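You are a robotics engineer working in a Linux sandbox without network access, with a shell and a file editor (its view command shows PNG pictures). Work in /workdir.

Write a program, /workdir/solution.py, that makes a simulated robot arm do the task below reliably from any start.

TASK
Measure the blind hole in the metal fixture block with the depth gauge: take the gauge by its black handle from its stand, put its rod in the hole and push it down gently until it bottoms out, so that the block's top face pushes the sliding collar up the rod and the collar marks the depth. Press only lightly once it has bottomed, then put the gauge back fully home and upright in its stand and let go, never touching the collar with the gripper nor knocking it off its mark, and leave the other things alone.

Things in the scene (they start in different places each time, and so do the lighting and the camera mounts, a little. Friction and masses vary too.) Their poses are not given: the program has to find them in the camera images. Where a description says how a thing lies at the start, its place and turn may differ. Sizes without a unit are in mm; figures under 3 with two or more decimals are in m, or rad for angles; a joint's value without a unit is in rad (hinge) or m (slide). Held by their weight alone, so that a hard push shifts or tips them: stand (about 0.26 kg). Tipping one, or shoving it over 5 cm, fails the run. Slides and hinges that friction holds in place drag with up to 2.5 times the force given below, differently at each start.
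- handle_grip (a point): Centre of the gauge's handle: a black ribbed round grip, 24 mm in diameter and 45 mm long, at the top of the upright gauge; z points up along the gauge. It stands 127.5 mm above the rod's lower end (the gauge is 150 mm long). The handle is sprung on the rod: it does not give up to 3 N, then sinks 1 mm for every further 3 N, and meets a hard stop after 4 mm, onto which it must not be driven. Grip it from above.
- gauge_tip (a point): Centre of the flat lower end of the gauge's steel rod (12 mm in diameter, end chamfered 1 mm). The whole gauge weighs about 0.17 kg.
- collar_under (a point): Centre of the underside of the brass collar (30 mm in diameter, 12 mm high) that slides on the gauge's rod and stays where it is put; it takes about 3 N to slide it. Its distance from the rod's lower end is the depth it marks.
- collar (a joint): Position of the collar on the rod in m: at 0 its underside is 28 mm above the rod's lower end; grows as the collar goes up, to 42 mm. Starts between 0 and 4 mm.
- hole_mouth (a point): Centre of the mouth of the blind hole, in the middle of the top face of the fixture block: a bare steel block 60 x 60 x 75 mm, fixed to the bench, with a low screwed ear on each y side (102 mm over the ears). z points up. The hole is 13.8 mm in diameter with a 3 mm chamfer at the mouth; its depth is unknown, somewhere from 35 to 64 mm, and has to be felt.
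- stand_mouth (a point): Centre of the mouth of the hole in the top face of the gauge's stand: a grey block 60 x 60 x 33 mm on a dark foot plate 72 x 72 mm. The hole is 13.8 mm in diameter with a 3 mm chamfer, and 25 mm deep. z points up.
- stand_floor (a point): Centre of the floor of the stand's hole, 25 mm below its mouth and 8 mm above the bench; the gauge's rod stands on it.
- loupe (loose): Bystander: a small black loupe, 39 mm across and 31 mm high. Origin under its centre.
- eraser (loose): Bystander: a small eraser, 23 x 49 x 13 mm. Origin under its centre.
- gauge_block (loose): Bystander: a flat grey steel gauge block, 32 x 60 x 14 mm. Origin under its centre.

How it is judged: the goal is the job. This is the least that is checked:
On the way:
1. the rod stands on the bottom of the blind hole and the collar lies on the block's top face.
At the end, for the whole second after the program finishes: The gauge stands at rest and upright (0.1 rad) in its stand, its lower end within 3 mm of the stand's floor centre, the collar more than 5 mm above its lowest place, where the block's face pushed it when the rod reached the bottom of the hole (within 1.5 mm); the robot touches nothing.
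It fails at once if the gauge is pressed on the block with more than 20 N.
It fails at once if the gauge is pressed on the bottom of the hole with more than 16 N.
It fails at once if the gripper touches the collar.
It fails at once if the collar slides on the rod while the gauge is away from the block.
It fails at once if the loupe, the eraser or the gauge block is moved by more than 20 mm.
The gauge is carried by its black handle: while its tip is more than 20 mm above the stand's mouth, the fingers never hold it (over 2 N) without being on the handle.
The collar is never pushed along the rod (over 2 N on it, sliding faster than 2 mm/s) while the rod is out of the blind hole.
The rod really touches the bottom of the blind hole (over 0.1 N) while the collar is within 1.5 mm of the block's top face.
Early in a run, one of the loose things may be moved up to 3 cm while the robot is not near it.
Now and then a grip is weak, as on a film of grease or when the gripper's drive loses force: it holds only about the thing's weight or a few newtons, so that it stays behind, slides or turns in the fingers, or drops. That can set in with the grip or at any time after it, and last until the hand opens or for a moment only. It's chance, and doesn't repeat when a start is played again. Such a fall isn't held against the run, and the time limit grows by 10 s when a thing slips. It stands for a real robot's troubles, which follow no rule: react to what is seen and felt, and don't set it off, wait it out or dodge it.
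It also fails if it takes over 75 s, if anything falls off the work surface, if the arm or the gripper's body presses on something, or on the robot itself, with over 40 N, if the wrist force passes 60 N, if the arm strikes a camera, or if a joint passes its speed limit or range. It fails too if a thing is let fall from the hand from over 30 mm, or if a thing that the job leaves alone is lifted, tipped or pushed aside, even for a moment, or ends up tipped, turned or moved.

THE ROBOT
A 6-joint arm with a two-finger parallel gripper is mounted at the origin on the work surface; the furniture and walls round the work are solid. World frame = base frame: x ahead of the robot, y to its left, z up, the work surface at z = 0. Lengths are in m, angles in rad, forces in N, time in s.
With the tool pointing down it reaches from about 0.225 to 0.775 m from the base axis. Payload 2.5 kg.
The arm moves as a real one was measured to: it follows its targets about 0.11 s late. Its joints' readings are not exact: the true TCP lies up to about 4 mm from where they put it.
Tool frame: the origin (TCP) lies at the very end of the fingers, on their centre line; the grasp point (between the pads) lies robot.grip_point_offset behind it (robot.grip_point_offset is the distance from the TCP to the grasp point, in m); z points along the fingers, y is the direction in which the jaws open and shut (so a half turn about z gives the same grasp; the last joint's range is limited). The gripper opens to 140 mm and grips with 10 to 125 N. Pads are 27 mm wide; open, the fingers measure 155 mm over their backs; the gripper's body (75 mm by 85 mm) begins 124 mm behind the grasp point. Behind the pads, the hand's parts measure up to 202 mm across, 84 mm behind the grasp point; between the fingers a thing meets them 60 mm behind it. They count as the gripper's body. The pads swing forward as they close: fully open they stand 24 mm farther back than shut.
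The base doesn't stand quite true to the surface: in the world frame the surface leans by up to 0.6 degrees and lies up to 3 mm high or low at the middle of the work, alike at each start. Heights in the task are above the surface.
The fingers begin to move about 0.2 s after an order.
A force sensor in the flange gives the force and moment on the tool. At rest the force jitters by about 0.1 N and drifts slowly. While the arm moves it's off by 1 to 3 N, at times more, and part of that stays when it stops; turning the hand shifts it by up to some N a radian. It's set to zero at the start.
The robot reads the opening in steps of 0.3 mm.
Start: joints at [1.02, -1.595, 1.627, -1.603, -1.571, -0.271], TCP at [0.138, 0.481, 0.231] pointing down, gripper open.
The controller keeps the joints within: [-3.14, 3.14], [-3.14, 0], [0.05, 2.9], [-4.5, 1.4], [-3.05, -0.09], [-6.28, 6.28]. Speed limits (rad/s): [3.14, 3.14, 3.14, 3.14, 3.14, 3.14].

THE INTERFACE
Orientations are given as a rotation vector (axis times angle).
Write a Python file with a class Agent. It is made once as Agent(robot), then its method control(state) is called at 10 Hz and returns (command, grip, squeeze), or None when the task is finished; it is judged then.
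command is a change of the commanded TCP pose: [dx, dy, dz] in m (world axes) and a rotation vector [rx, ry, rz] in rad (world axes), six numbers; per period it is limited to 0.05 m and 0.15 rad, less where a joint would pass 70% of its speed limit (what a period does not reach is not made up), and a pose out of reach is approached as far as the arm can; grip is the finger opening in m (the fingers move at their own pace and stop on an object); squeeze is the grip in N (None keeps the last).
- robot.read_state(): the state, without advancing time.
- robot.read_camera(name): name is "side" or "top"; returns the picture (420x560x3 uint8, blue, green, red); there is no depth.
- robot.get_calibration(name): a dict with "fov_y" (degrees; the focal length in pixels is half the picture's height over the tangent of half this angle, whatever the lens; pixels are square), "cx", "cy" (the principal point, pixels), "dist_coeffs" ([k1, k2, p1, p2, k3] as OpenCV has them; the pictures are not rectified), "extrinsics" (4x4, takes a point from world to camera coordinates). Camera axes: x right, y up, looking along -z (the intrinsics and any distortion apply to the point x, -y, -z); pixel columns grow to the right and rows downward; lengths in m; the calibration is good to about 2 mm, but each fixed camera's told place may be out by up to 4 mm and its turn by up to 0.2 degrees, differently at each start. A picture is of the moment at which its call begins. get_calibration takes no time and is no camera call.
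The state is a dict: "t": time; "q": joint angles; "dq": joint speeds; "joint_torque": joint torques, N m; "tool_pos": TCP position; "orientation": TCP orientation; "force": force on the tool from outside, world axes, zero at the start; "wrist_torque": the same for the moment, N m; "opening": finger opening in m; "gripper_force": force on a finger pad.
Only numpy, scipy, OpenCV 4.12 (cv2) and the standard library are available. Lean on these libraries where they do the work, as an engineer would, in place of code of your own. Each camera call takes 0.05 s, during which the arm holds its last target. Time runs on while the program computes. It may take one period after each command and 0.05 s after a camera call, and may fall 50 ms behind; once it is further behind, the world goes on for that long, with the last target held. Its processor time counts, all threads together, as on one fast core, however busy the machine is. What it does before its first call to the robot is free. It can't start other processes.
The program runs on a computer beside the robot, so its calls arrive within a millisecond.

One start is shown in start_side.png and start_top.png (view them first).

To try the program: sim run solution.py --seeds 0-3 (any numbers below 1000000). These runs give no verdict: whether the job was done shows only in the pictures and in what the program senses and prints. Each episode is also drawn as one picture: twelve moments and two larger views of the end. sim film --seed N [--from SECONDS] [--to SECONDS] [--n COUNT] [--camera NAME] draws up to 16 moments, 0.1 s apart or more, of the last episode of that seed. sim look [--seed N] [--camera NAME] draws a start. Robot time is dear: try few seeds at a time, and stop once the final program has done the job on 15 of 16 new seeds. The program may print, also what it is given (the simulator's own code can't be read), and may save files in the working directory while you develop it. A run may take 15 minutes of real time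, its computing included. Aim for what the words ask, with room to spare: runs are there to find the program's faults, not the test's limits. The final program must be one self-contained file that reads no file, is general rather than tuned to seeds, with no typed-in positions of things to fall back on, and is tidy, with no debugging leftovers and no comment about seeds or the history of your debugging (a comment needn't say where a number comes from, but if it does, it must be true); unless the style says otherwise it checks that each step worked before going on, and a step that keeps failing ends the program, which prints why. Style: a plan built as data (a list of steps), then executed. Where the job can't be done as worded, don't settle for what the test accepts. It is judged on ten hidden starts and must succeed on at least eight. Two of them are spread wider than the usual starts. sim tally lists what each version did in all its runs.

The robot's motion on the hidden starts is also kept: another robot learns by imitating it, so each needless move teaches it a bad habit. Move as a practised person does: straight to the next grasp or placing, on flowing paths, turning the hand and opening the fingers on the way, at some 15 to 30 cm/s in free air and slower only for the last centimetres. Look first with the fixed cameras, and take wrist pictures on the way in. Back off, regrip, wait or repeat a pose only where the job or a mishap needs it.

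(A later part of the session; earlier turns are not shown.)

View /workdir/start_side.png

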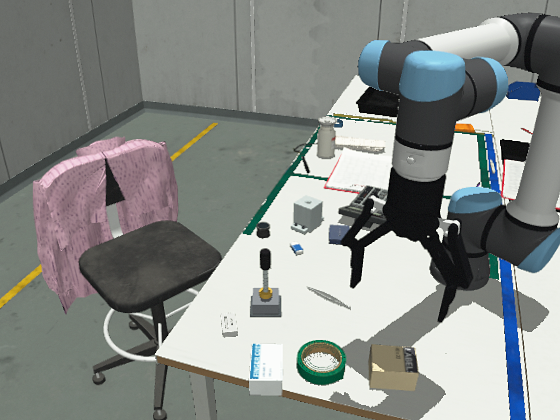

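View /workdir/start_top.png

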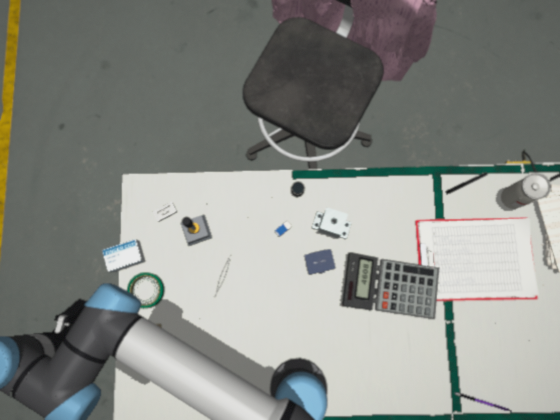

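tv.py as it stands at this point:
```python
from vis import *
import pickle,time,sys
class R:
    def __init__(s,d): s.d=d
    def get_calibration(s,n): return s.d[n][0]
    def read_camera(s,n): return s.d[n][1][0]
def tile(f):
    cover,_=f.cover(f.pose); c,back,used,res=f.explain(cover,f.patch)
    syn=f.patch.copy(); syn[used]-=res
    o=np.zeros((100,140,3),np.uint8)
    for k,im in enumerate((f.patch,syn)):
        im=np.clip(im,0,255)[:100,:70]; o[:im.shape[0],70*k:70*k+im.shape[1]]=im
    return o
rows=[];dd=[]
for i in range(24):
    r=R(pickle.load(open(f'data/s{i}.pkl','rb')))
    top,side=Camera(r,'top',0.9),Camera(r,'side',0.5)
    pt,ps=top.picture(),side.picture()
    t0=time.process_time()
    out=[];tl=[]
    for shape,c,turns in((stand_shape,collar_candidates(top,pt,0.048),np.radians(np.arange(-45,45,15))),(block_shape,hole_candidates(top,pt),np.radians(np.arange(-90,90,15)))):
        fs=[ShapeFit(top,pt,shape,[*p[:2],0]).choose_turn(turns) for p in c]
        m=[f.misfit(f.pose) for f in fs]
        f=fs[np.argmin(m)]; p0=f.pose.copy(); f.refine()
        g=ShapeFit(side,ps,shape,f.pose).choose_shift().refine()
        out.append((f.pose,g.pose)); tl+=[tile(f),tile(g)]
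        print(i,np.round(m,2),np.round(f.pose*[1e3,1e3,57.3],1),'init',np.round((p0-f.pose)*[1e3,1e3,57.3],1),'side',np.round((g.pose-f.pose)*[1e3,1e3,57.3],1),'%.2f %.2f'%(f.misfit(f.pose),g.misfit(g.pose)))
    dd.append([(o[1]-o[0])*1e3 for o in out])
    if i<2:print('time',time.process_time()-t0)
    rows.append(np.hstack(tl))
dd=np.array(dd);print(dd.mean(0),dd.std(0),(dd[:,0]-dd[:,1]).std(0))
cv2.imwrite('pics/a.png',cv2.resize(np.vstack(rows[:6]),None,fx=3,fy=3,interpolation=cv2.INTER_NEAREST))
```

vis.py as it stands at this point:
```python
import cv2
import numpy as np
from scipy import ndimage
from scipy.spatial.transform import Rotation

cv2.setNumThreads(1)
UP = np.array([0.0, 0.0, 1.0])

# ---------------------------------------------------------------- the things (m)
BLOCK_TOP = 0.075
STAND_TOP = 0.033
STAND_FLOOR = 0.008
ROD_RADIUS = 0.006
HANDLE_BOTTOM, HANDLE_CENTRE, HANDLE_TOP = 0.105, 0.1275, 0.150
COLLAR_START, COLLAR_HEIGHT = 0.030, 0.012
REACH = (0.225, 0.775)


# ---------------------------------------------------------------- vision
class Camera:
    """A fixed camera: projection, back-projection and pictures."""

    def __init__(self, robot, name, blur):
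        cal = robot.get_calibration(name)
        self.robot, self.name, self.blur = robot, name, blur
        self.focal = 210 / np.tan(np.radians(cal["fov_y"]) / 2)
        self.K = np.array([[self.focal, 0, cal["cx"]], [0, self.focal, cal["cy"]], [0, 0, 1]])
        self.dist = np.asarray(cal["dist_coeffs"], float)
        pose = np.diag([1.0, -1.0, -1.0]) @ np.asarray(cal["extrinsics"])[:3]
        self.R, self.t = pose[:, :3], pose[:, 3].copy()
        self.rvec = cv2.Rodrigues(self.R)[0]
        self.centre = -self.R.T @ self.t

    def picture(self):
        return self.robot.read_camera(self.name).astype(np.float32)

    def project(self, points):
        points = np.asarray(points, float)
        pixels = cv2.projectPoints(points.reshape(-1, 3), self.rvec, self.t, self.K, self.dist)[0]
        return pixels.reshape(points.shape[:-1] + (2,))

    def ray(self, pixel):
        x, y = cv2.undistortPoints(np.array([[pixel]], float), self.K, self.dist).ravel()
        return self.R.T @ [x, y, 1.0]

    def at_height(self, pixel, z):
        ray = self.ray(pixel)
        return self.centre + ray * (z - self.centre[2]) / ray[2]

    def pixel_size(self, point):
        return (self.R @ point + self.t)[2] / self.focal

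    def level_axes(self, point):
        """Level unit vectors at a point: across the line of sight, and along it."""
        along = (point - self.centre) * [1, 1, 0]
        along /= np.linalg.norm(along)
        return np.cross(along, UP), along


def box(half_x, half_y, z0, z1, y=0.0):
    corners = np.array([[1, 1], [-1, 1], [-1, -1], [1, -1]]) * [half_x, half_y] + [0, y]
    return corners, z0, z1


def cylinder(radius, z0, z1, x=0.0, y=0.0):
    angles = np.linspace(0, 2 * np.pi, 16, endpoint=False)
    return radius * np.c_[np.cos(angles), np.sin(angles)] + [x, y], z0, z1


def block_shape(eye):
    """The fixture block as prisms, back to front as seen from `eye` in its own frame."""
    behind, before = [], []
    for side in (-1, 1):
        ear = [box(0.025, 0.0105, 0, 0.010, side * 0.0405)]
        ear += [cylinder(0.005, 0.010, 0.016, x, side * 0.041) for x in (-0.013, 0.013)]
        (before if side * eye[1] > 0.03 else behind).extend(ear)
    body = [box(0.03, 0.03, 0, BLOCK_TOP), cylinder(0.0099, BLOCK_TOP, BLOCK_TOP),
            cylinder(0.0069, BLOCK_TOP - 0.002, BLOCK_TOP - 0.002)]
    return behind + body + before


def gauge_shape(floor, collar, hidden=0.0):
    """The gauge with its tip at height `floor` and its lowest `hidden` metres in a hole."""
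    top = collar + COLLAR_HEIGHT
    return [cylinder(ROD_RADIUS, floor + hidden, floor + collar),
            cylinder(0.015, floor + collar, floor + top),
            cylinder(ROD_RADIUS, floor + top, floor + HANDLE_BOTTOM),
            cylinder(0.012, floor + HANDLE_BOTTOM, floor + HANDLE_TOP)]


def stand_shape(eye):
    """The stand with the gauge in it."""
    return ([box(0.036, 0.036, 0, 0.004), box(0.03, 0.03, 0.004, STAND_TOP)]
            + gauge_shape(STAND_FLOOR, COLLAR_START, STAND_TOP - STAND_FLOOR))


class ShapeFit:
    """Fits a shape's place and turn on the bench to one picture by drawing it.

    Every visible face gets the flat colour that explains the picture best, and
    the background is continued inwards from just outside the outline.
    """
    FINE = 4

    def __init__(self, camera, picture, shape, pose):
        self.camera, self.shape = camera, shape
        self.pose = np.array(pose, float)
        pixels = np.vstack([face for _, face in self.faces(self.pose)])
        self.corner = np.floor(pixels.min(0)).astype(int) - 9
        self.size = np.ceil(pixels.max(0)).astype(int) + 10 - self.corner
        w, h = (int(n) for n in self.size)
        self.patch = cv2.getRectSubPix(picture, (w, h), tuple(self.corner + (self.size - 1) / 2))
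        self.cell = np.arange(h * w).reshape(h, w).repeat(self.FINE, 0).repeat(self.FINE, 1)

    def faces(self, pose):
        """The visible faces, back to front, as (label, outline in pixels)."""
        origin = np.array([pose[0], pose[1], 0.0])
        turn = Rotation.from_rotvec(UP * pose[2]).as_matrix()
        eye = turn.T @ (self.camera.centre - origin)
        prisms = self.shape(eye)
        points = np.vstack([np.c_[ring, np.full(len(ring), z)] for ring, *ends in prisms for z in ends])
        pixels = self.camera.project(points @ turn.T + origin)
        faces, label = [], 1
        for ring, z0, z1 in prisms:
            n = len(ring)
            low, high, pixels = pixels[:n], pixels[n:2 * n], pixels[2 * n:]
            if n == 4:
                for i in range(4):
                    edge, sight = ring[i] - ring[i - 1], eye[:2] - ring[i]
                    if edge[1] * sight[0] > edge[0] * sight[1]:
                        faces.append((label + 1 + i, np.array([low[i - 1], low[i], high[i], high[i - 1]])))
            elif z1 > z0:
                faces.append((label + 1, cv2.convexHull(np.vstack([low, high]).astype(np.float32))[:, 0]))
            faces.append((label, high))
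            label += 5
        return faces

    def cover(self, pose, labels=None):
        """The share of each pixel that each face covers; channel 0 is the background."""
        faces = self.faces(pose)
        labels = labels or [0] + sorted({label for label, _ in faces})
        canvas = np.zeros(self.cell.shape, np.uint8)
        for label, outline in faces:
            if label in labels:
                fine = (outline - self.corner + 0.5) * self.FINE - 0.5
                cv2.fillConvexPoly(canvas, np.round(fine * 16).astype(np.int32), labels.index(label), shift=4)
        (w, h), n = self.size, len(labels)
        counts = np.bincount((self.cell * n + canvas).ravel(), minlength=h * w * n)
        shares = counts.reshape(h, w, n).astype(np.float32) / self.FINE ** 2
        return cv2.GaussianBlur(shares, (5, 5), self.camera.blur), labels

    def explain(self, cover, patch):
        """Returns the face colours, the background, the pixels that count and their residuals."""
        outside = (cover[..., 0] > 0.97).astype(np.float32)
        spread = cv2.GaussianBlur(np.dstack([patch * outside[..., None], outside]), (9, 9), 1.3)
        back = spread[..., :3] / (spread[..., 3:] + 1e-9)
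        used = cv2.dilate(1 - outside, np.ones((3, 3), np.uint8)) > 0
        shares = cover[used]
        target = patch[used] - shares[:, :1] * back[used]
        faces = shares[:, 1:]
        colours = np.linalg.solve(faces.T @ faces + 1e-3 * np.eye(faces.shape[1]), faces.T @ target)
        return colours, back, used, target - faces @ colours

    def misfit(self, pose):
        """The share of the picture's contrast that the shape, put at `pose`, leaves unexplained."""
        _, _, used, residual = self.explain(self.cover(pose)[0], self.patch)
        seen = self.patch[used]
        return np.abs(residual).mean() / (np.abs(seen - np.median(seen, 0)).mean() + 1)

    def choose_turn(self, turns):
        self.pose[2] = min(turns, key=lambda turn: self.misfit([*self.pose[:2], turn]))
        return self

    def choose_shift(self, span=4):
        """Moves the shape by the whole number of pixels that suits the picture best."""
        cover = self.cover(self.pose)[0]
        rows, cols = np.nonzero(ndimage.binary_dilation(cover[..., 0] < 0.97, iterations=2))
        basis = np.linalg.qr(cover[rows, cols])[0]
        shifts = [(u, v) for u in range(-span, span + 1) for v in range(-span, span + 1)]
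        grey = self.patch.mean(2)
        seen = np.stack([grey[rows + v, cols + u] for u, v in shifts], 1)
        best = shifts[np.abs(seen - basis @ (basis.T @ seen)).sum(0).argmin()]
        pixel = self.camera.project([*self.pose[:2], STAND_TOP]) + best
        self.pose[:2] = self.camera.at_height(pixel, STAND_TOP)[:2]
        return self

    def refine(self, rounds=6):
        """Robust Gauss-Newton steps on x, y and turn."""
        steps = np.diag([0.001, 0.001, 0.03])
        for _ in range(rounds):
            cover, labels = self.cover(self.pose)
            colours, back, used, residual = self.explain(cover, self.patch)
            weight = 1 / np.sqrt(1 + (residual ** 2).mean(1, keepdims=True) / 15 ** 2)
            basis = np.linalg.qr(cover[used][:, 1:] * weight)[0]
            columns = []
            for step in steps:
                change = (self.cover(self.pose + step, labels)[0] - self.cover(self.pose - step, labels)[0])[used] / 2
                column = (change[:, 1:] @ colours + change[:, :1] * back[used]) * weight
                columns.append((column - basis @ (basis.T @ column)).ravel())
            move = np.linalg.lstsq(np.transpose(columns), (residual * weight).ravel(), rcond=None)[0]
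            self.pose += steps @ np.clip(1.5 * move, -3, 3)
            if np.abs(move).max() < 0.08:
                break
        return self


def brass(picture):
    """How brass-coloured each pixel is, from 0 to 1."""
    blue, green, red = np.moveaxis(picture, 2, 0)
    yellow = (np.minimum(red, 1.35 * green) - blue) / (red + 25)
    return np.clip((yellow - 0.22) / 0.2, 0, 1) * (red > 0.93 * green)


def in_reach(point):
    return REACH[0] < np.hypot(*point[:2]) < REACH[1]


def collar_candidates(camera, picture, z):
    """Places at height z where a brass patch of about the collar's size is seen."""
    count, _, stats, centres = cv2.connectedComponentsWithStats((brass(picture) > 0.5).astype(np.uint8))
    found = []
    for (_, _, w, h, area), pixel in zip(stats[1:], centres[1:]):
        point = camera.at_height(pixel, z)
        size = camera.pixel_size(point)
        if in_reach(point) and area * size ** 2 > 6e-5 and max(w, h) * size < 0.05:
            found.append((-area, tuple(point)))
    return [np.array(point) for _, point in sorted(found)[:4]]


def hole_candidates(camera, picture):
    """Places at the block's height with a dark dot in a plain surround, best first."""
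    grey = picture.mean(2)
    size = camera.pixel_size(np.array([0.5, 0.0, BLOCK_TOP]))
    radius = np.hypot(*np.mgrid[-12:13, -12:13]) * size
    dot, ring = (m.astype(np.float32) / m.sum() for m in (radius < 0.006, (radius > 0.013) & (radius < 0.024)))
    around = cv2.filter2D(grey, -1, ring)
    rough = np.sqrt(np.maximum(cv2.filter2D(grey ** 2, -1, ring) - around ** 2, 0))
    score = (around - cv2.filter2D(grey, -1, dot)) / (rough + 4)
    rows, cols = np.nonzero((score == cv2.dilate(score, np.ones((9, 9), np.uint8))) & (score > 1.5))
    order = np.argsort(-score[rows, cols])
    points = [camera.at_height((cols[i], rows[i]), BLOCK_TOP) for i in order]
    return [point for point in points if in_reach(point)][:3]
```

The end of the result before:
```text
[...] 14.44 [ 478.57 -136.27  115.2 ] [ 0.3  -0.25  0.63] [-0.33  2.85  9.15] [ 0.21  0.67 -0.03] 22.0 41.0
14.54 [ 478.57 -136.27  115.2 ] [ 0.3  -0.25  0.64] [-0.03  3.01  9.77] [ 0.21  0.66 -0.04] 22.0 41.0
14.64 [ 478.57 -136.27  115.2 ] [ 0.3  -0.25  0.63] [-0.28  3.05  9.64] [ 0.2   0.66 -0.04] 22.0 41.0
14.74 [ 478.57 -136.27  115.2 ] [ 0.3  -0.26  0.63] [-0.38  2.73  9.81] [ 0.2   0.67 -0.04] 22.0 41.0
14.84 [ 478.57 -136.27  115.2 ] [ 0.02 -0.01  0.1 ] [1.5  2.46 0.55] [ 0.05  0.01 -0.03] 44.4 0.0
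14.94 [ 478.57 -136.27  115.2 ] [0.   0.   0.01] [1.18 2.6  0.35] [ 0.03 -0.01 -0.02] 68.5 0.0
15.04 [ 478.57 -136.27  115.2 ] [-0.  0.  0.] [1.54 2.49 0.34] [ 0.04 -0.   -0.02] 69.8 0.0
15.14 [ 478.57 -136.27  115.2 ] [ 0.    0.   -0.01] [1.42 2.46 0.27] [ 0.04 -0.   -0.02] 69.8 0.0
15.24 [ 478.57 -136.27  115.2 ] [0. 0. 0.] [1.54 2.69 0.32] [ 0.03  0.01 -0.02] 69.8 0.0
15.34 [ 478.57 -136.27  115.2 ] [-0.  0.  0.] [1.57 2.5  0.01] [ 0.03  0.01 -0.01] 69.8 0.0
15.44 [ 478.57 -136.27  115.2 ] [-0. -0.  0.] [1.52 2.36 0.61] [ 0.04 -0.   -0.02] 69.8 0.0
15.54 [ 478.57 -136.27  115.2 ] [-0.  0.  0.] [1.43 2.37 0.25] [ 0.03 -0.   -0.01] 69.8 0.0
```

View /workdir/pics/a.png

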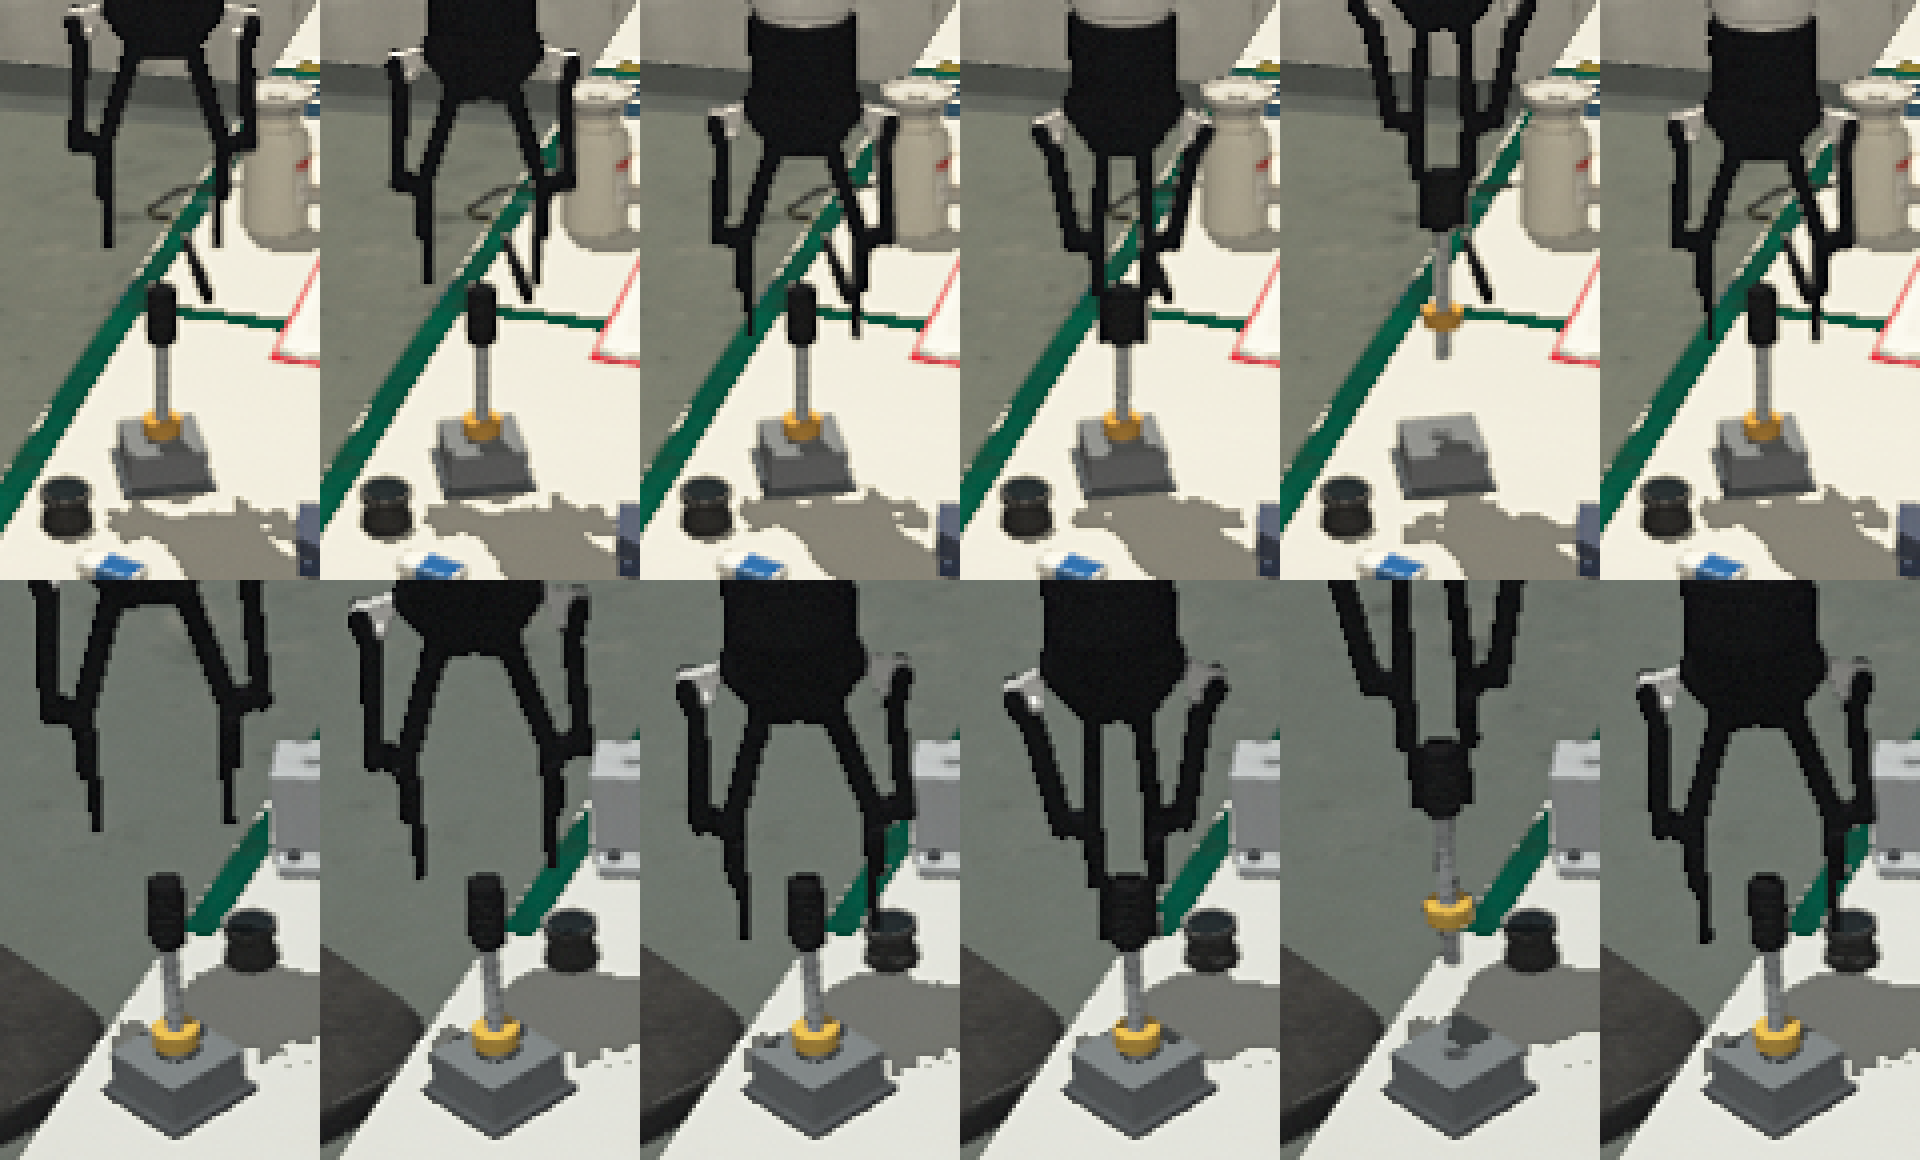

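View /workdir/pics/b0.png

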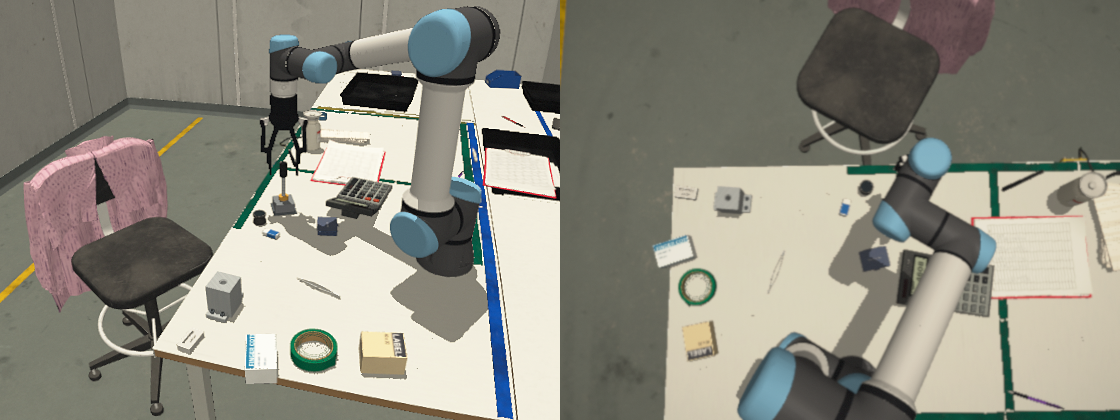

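```bash
cd /workdir; cat > tune.py <<'E'
from vis import *
import vis,pickle
from scipy.optimize import minimize
class R:
    def __init__(s,d): s.d=d
    def get_calibration(s,n): return s.d[n][0]
    def read_camera(s,n): return s.d[n][1][0]
P=dict(ex=.025,eh=.010,sr=.005,sh=.006,sx=.013,sy=.041,hd=.002,foot=.004,hr=.012,ht=.150,hb=.105,col=.030,bt=.9,bs=.5)
def blk(eye):
    behind, before = [], []
    for side in (-1, 1):
        ear = [box(P['ex'], 0.0105, 0, P['eh'], side * 0.0405)]
        ear += [cylinder(P['sr'], P['eh'], P['eh']+P['sh'], x, side * P['sy']) for x in (-P['sx'], P['sx'])]
        (before if side * eye[1] > 0.03 else behind).extend(ear)
    return behind + [box(0.03, 0.03, 0, BLOCK_TOP), cylinder(0.0099, BLOCK_TOP, BLOCK_TOP),cylinder(0.0069, BLOCK_TOP - P['hd'], BLOCK_TOP - P['hd'])] + before
def std(eye):
    f=.008;c=P['col']
    return [box(0.036, 0.036, 0, P['foot']), box(0.03, 0.03, P['foot'], STAND_TOP),cylinder(.006,.033,f+c),cylinder(.015,f+c,f+c+.012),cylinder(.006,f+c+.012,f+P['hb']),cylinder(P['hr'],f+P['hb'],f+P['ht'])]
F={'b':[],'s':[]}
for i in (0,1,2,3,4,5,7,9,13,18,22):
    r=R(pickle.load(open(f'data/s{i}.pkl','rb')))
    top,side=Camera(r,'top',0.9),Camera(r,'side',0.5)
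    pt,ps=top.picture(),side.picture()
    for k,shape,c in(('s',std,collar_candidates(top,pt,0.048)),('b',blk,hole_candidates(top,pt))):
        f=ShapeFit(top,pt,shape,[*c[0][:2],0]).choose_turn(np.radians(np.arange(-30,31,10))).refine()
        F[k]+=[f,ShapeFit(side,ps,shape,f.pose).choose_shift().refine()]
def cost(k):
    t=0
    for f in F[k]:
        f.camera.blur=P['bt'] if f.camera.name=='top' else P['bs']
        t+=np.abs(f.explain(f.cover(f.pose)[0],f.patch)[3]).mean()
    return t
for it in range(3):
    for n in P:
        k='s' if n in('foot','hr','ht','hb','col') else 'b'
        st=.1 if n[0]=='b' else .0005
        vs=[v for v in P[n]+st*np.arange(-3,4) if v>0]; cs=[]
        for v in vs: P[n]=v; cs.append(cost(k))
        P[n]=vs[np.argmin(cs)]
    for k in F:
        cost(k)
        for f in F[k]: f.refine()
    print({k:round(float(v),4) for k,v in P.items()},cost('b'),cost('s'))
E
OMP_NUM_THREADS=1 python tune.py
```

```text
{'ex': 0.024, 'eh': 0.0105, 'sr': 0.005, 'sh': 0.007, 'sx': 0.013, 'sy': 0.0395, 'hd': 0.003, 'foot': 0.0035, 'hr': 0.011, 'ht': 0.1485, 'hb': 0.1065, 'col': 0.0285, 'bt': 0.8, 'bs': 0.4} 123.67020454152788 204.9198650552049
{'ex': 0.024, 'eh': 0.011, 'sr': 0.005, 'sh': 0.006, 'sx': 0.013, 'sy': 0.0395, 'hd': 0.003, 'foot': 0.003, 'hr': 0.011, 'ht': 0.148, 'hb': 0.1065, 'col': 0.0285, 'bt': 0.8, 'bs': 0.4} 122.68829763388682 203.89846363143909
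{'ex': 0.024, 'eh': 0.011, 'sr': 0.005, 'sh': 0.006, 'sx': 0.013, 'sy': 0.0395, 'hd': 0.003, 'foot': 0.003, 'hr': 0.011, 'ht': 0.1475, 'hb': 0.1065, 'col': 0.0285, 'bt': 0.8, 'bs': 0.4} 122.70095584915443 203.81427390661077
```

```bash
cd /workdir; python - <<'E'
s=open('vis.py').read()
s=s.replace("""box(0.025, 0.0105, 0, 0.010, side * 0.0405)]""","""box(0.024, 0.0105, 0, 0.011, side * 0.0405)]""")
s=s.replace("cylinder(0.005, 0.010, 0.016, x, side * 0.041)","cylinder(0.005, 0.011, 0.017, x, side * 0.040)")
s=s.replace("BLOCK_TOP - 0.002, BLOCK_TOP - 0.002","BLOCK_TOP - 0.003, BLOCK_TOP - 0.003")
a=s.index('def gauge_shape'); b=s.index('class ShapeFit')
s=s[:a]+'''def stand_shape(eye):
    """The stand with the gauge in it as prisms, bottom to top; it looks alike from all sides."""
    collar, handle = STAND_FLOOR + COLLAR_START, STAND_FLOOR + HANDLE_BOTTOM
    return [box(0.036, 0.036, 0, 0.003), box(0.03, 0.03, 0.003, STAND_TOP),
            cylinder(ROD_RADIUS, STAND_TOP, collar),
            cylinder(0.015, collar, collar + COLLAR_HEIGHT),
            cylinder(ROD_RADIUS, collar + COLLAR_HEIGHT, handle + 0.001),
            cylinder(0.011, handle + 0.001, STAND_FLOOR + HANDLE_TOP - 0.002)]


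'''+s[b:]
s=s.replace("def choose_shift(self, span=4)","def choose_shift(self, span=7)").replace(".astype(int) - 9",".astype(int) - 12").replace(".astype(int) + 10 -",".astype(int) + 13 -")
s=s.replace('''    def choose_turn(self, turns):
        self.pose[2] = min(turns, key=lambda turn: self.misfit([*self.pose[:2], turn]))
        return self
''','''    def choose_turn(self, turns):
        """Takes the turn that leaves the smallest squared residual."""
        def error(turn):
            return (self.explain(self.cover([*self.pose[:2], turn])[0])[3] ** 2).mean()
        self.pose[2] = min(turns, key=error)
        return self
''')
s=s.replace('''    def misfit(self, pose):
        """The share of the picture's contrast that the shape, put at `pose`, leaves unexplained."""
        _, _, used, residual = self.explain(self.cover(pose)[0], self.patch)''','''    def misfit(self):
        """The share of the picture's contrast that the shape leaves unexplained."""
        _, _, used, residual = self.explain(self.cover(self.pose)[0])''')
s=s.replace("def explain(self, cover, patch)","def explain(self, cover)").replace("[patch * outside","[self.patch * outside").replace("target = patch[used]","target = self.patch[used]").replace("self.explain(cover, self.patch)","self.explain(cover)")
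s=s.replace('''    size = camera.pixel_size(np.array([0.5, 0.0, BLOCK_TOP]))''','''    size = (camera.centre[2] - BLOCK_TOP) / camera.focal''')
open('vis.py','w').write(s)
E
cat > tv.py <<'E'
from vis import *
import pickle,time,sys
class R:
    def __init__(s,d): s.d=d
    def get_calibration(s,n): return s.d[n][0]
    def read_camera(s,n): return s.d[n][1][0]
dd=[]
for i in range(24):
    r=R(pickle.load(open(f'data/s{i}.pkl','rb')))
    top,side=Camera(r,'top',0.8),Camera(r,'side',0.4)
    pt,ps=top.picture(),side.picture()
    t0=time.process_time()
    out=[]
    for shape,c in((stand_shape,collar_candidates(top,pt,0.048)),(block_shape,hole_candidates(top,pt))):
      for j,p in enumerate(c):
        f=ShapeFit(top,pt,shape,[*p[:2],0]).choose_turn(np.radians(np.arange(-45,45,15)))
        g=ShapeFit(side,ps,shape,f.pose).choose_shift()
        if shape is block_shape:
            g.refine(2).choose_turn(g.pose[2]+np.array([0,np.pi/2])); f.pose[2]=g.pose[2]
        f.refine(); g.refine()
        if j==0: out.append((f.pose,g.pose))
        if j==0 or f.misfit()+g.misfit()<.9: print(i,j,np.round(f.pose*[1e3,1e3,57.3],1),'init',np.round((p-f.pose)[:2]*1e3,1),'side',np.round((g.pose-f.pose)*[1e3,1e3,57.3],1),'%.2f %.2f'%(f.misfit(),g.misfit()))
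    dd.append([np.array(side.level_axes(o[0]))[:,:2]@(o[1]-o[0])[:2]*1e3 for o in out])
dd=np.array(dd);print(dd.mean(0),dd.std(0),(dd[:,0]-dd[:,1]).std(0))
E
OMP_NUM_THREADS=1 python tv.py
```

```text
0 0 [529.9 178.1 -27.6] init [-2.6 -0.1] side [-7.8 13.1  0. ] 0.21 0.20
0 0 [ 542.1 -144.6   12.9] init [-1.1  0.6] side [-15.6  29.6   3.5] 0.16 0.39
1 0 [ 477.8 -136.9   25.9] init [-2.   1.5] side [ 2.7 -6.4 -0.1] 0.20 0.24
1 0 [492.2 324.8  -5.4] init [1.1 0.6] side [ 1.6 -3.1  1.2] 0.10 0.14
1 2 [185.1 256.3  41.1] init [0.5 0.3] side [-12.  -29.9   3.1] 0.37 0.31
2 0 [494.5 260.1 -23. ] init [-1.2 -1.1] side [-1.5 11.8 -0.5] 0.21 0.19
2 0 [519.  -88.  -25.8] init [-1.5  0.1] side [-1.  12.9  0.7] 0.16 0.22
3 0 [ 475.2 -107.4    4.9] init [-4.6  2. ] side [ 1.  -3.7  0.9] 0.11 0.18
3 0 [474.2 268.6 -19.8] init [-1.8  1. ] side [0.4 2.2 0.6] 0.12 0.10
4 0 [484.8 133.5 -24.3] init [-2.8 -0.7] side [ 3.3  7.1 -0.2] 0.11 0.21
4 0 [ 460.7 -280.9  -18.8] init [-1.1  0.8] side [5.3 5.4 0.5] 0.10 0.16
5 0 [ 432.5 -227.6  -12.4] init [-1.3  1.3] side [1.7 1.4 0.6] 0.19 0.20
5 0 [485.9 220.9 -26.6] init [-0.2 -0.3] side [0.3 3.2 0.7] 0.14 0.12
6 0 [447.9 273.   -6.7] init [-1.9 -3.8] side [-0.9  6.3 -0.2] 0.18 0.18
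6 0 [480.8 -92.4  -9.5] init [-0.8  1.3] side [-2.3  3.2 -0.3] 0.11 0.12
6 1 [ 483.2 -130.5   65.1] init [-2.3  1.5] side [-5.7 42.2  5.6] 0.54 0.27
6 2 [490.6 -50.7 107. ] init [-0.4 -2.3] side [ -2.9 -38.6  -1.4] 0.57 0.28
7 0 [485.8 -95.8 -15.5] init [-2.6  1.1] side [-0.8  2.2 -0.1] 0.11 0.19
7 0 [508.3 306.5  18.4] init [ 0.6 -0.6] side [-1.6  3.7  0.8] 0.12 0.10
8 0 [419.3 247.6  16.5] init [-2.6 -1.5] side [ 0.7 -4.4 -0.7] 0.20 0.17
8 0 [ 457.4 -223.1   -7.1] init [-1.4 -0.2] side [  1.8 -12.8   0.8] 0.15 0.18
9 0 [ 507.3 -125.5   15.8] init [-1.6  1.1] side [-5.2 18.4 -0.7] 0.19 0.20
9 0 [518.8 198.3  23.2] init [1.2 1.3] side [-6.1 13.8  3. ] 0.12 0.15
9 2 [502.1 231.8  34.3] init [ 0.9 -0.1] side [ 10.4 -19.9  -8.5] 0.45 0.14
10 0 [468.7 202.5 -20.4] init [-3.2 -3. ] side [-1.9  9.7  0.5] 0.12 0.26
10 0 [ 437.7 -205.    19.6] init [-0.6 -1.3] side [-0.7  8.  -1.6] 0.21 0.23
11 0 [527.9 131.  -28.1] init [-1.7 -0.5] side [14.1  2.2  0.6] 0.17 0.23
11 0 [ 530.8 -216.9  -20.6] init [-0.1  2.3] side [14.6 -1.   0.4] 0.12 0.20
12 0 [ 477.3 -248.7  -18.7] init [-1.3  1.6] side [ 3.4 -2.1  2.3] 0.14 0.20
12 0 [471.5 236.4 -22.3] init [ 1.2 -0.9] side [-0.5  3.   0.4] 0.13 0.11
13 0 [ 449.7 -134.2  -13.5] init [-4.4  1.3] side [-5.   1.9  0.1] 0.17 0.19
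13 0 [505.2 254.3 -29. ] init [0.4 1.4] side [-5.4  1.9  0.5] 0.12 0.11
14 0 [ 513.5 -241.2   20.8] init [-2.5  1.1] side [ 3.2  2.1 -1.4] 0.23 0.25
14 0 [525.8 135.6  12. ] init [-0.3 -1.2] side [3.5 0.4 1.5] 0.19 0.19
15 0 [439.2 233.1 -26.1] init [-2.8 -2.8] side [-3.4  4.7 -0.7] 0.17 0.20
15 0 [ 431.2 -246.7   -8.3] init [ 1.2 -0.7] side [-3.4  2.5  0.1] 0.14 0.16
15 2 [167.1 360.4 -42.3] init [ 0.1 -2.9] side [ 2.7  1.  -5.9] 0.39 0.34
16 0 [ 544.7 -345.    -8.6] init [-1.6  2.1] side [ 37.5 -50.2   2.2] 0.20 0.65
16 0 [540.  104.1  20.3] init [0.4 0.3] side [ 2.1  1.5 -1.5] 0.18 0.19
17 0 [500.7  97.5  -7.8] init [-3.1  0.1] side [ 2.5 -4.8  0.8] 0.20 0.23
17 0 [ 457.  -275.     6.9] init [-0.4  0.4] side [  4.5 -11.9   0.8] 0.09 0.19
18 0 [472.8 -97.2 -23.9] init [-2.9  1.6] side [-0.5  2.6 -0.3] 0.08 0.19
18 0 [433.7 318.6   3.4] init [-1.8  1. ] side [-1.7  3.6  1.9] 0.20 0.12
19 0 [ 529.3 -161.9  -25.1] init [-3.   0.6] side [ 32.7 -35.8 -14. ] 0.19 0.64
19 0 [536.4 261.7   2.1] init [ 0.3 -0.8] side [1.8 0.4 0.7] 0.14 0.18
20 0 [ 486.5 -208.6    0.8] init [-7.7  0.1] side [ 6.4 -2.8 -0.2] 0.29 0.24
20 1 [ 4.882e+02 -2.088e+02  2.000e-01] init [8.6 3.7] side [ 4.5 -1.6  1.7] 0.31 0.25
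20 0 [475.4 238.2  27.3] init [-1.2 -1.8] side [6.  2.5 0. ] 0.20 0.15
20 1 [498.  205.2  38.7] init [0.3 1.8] side [ 28.  -16.1   7.5] 0.48 0.35
21 0 [541.6 217.5 -23.3] init [-3.1 -3.3] side [-10.8   2.5   0.2] 0.19 0.24
21 0 [ 531.4 -139.1  -22.4] init [-1.5 -0.6] side [-9.4  3.5  1.2] 0.15 0.20
22 0 [ 514.4 -162.1    8.6] init [-1.8  1.3] side [-0.4  5.6  1.4] 0.12 0.20
22 0 [508.9 143.5  20. ] init [0.3 0.5] side [-2.1  4.  -0.5] 0.20 0.12
22 1 [497.7 180.7  20.7] init [ 2.8 -1.5] side [  9.1 -33.2  -1.1] 0.56 0.13
23 0 [512.3 300.3 -22.3] init [-1.8 -1.4] side [-3.6  7.4  0.2] 0.18 0.22
23 0 [508.8 -73.7 -16.4] init [0.  1.1] side [-1.1  6.3  1.4] 0.18 0.21
23 1 [520.1 -36.4 -13.6] init [ 1.6 -0.5] side [-12.1 -30.3  -1.6] 0.50 0.22
[[-2.85088013  1.23923758]
 [-0.86583632 -3.39367787]] [[ 6.93502092 16.4801752 ]
 [ 4.13633217  8.7400847 ]] [ 5.45739643 15.05919831]
```

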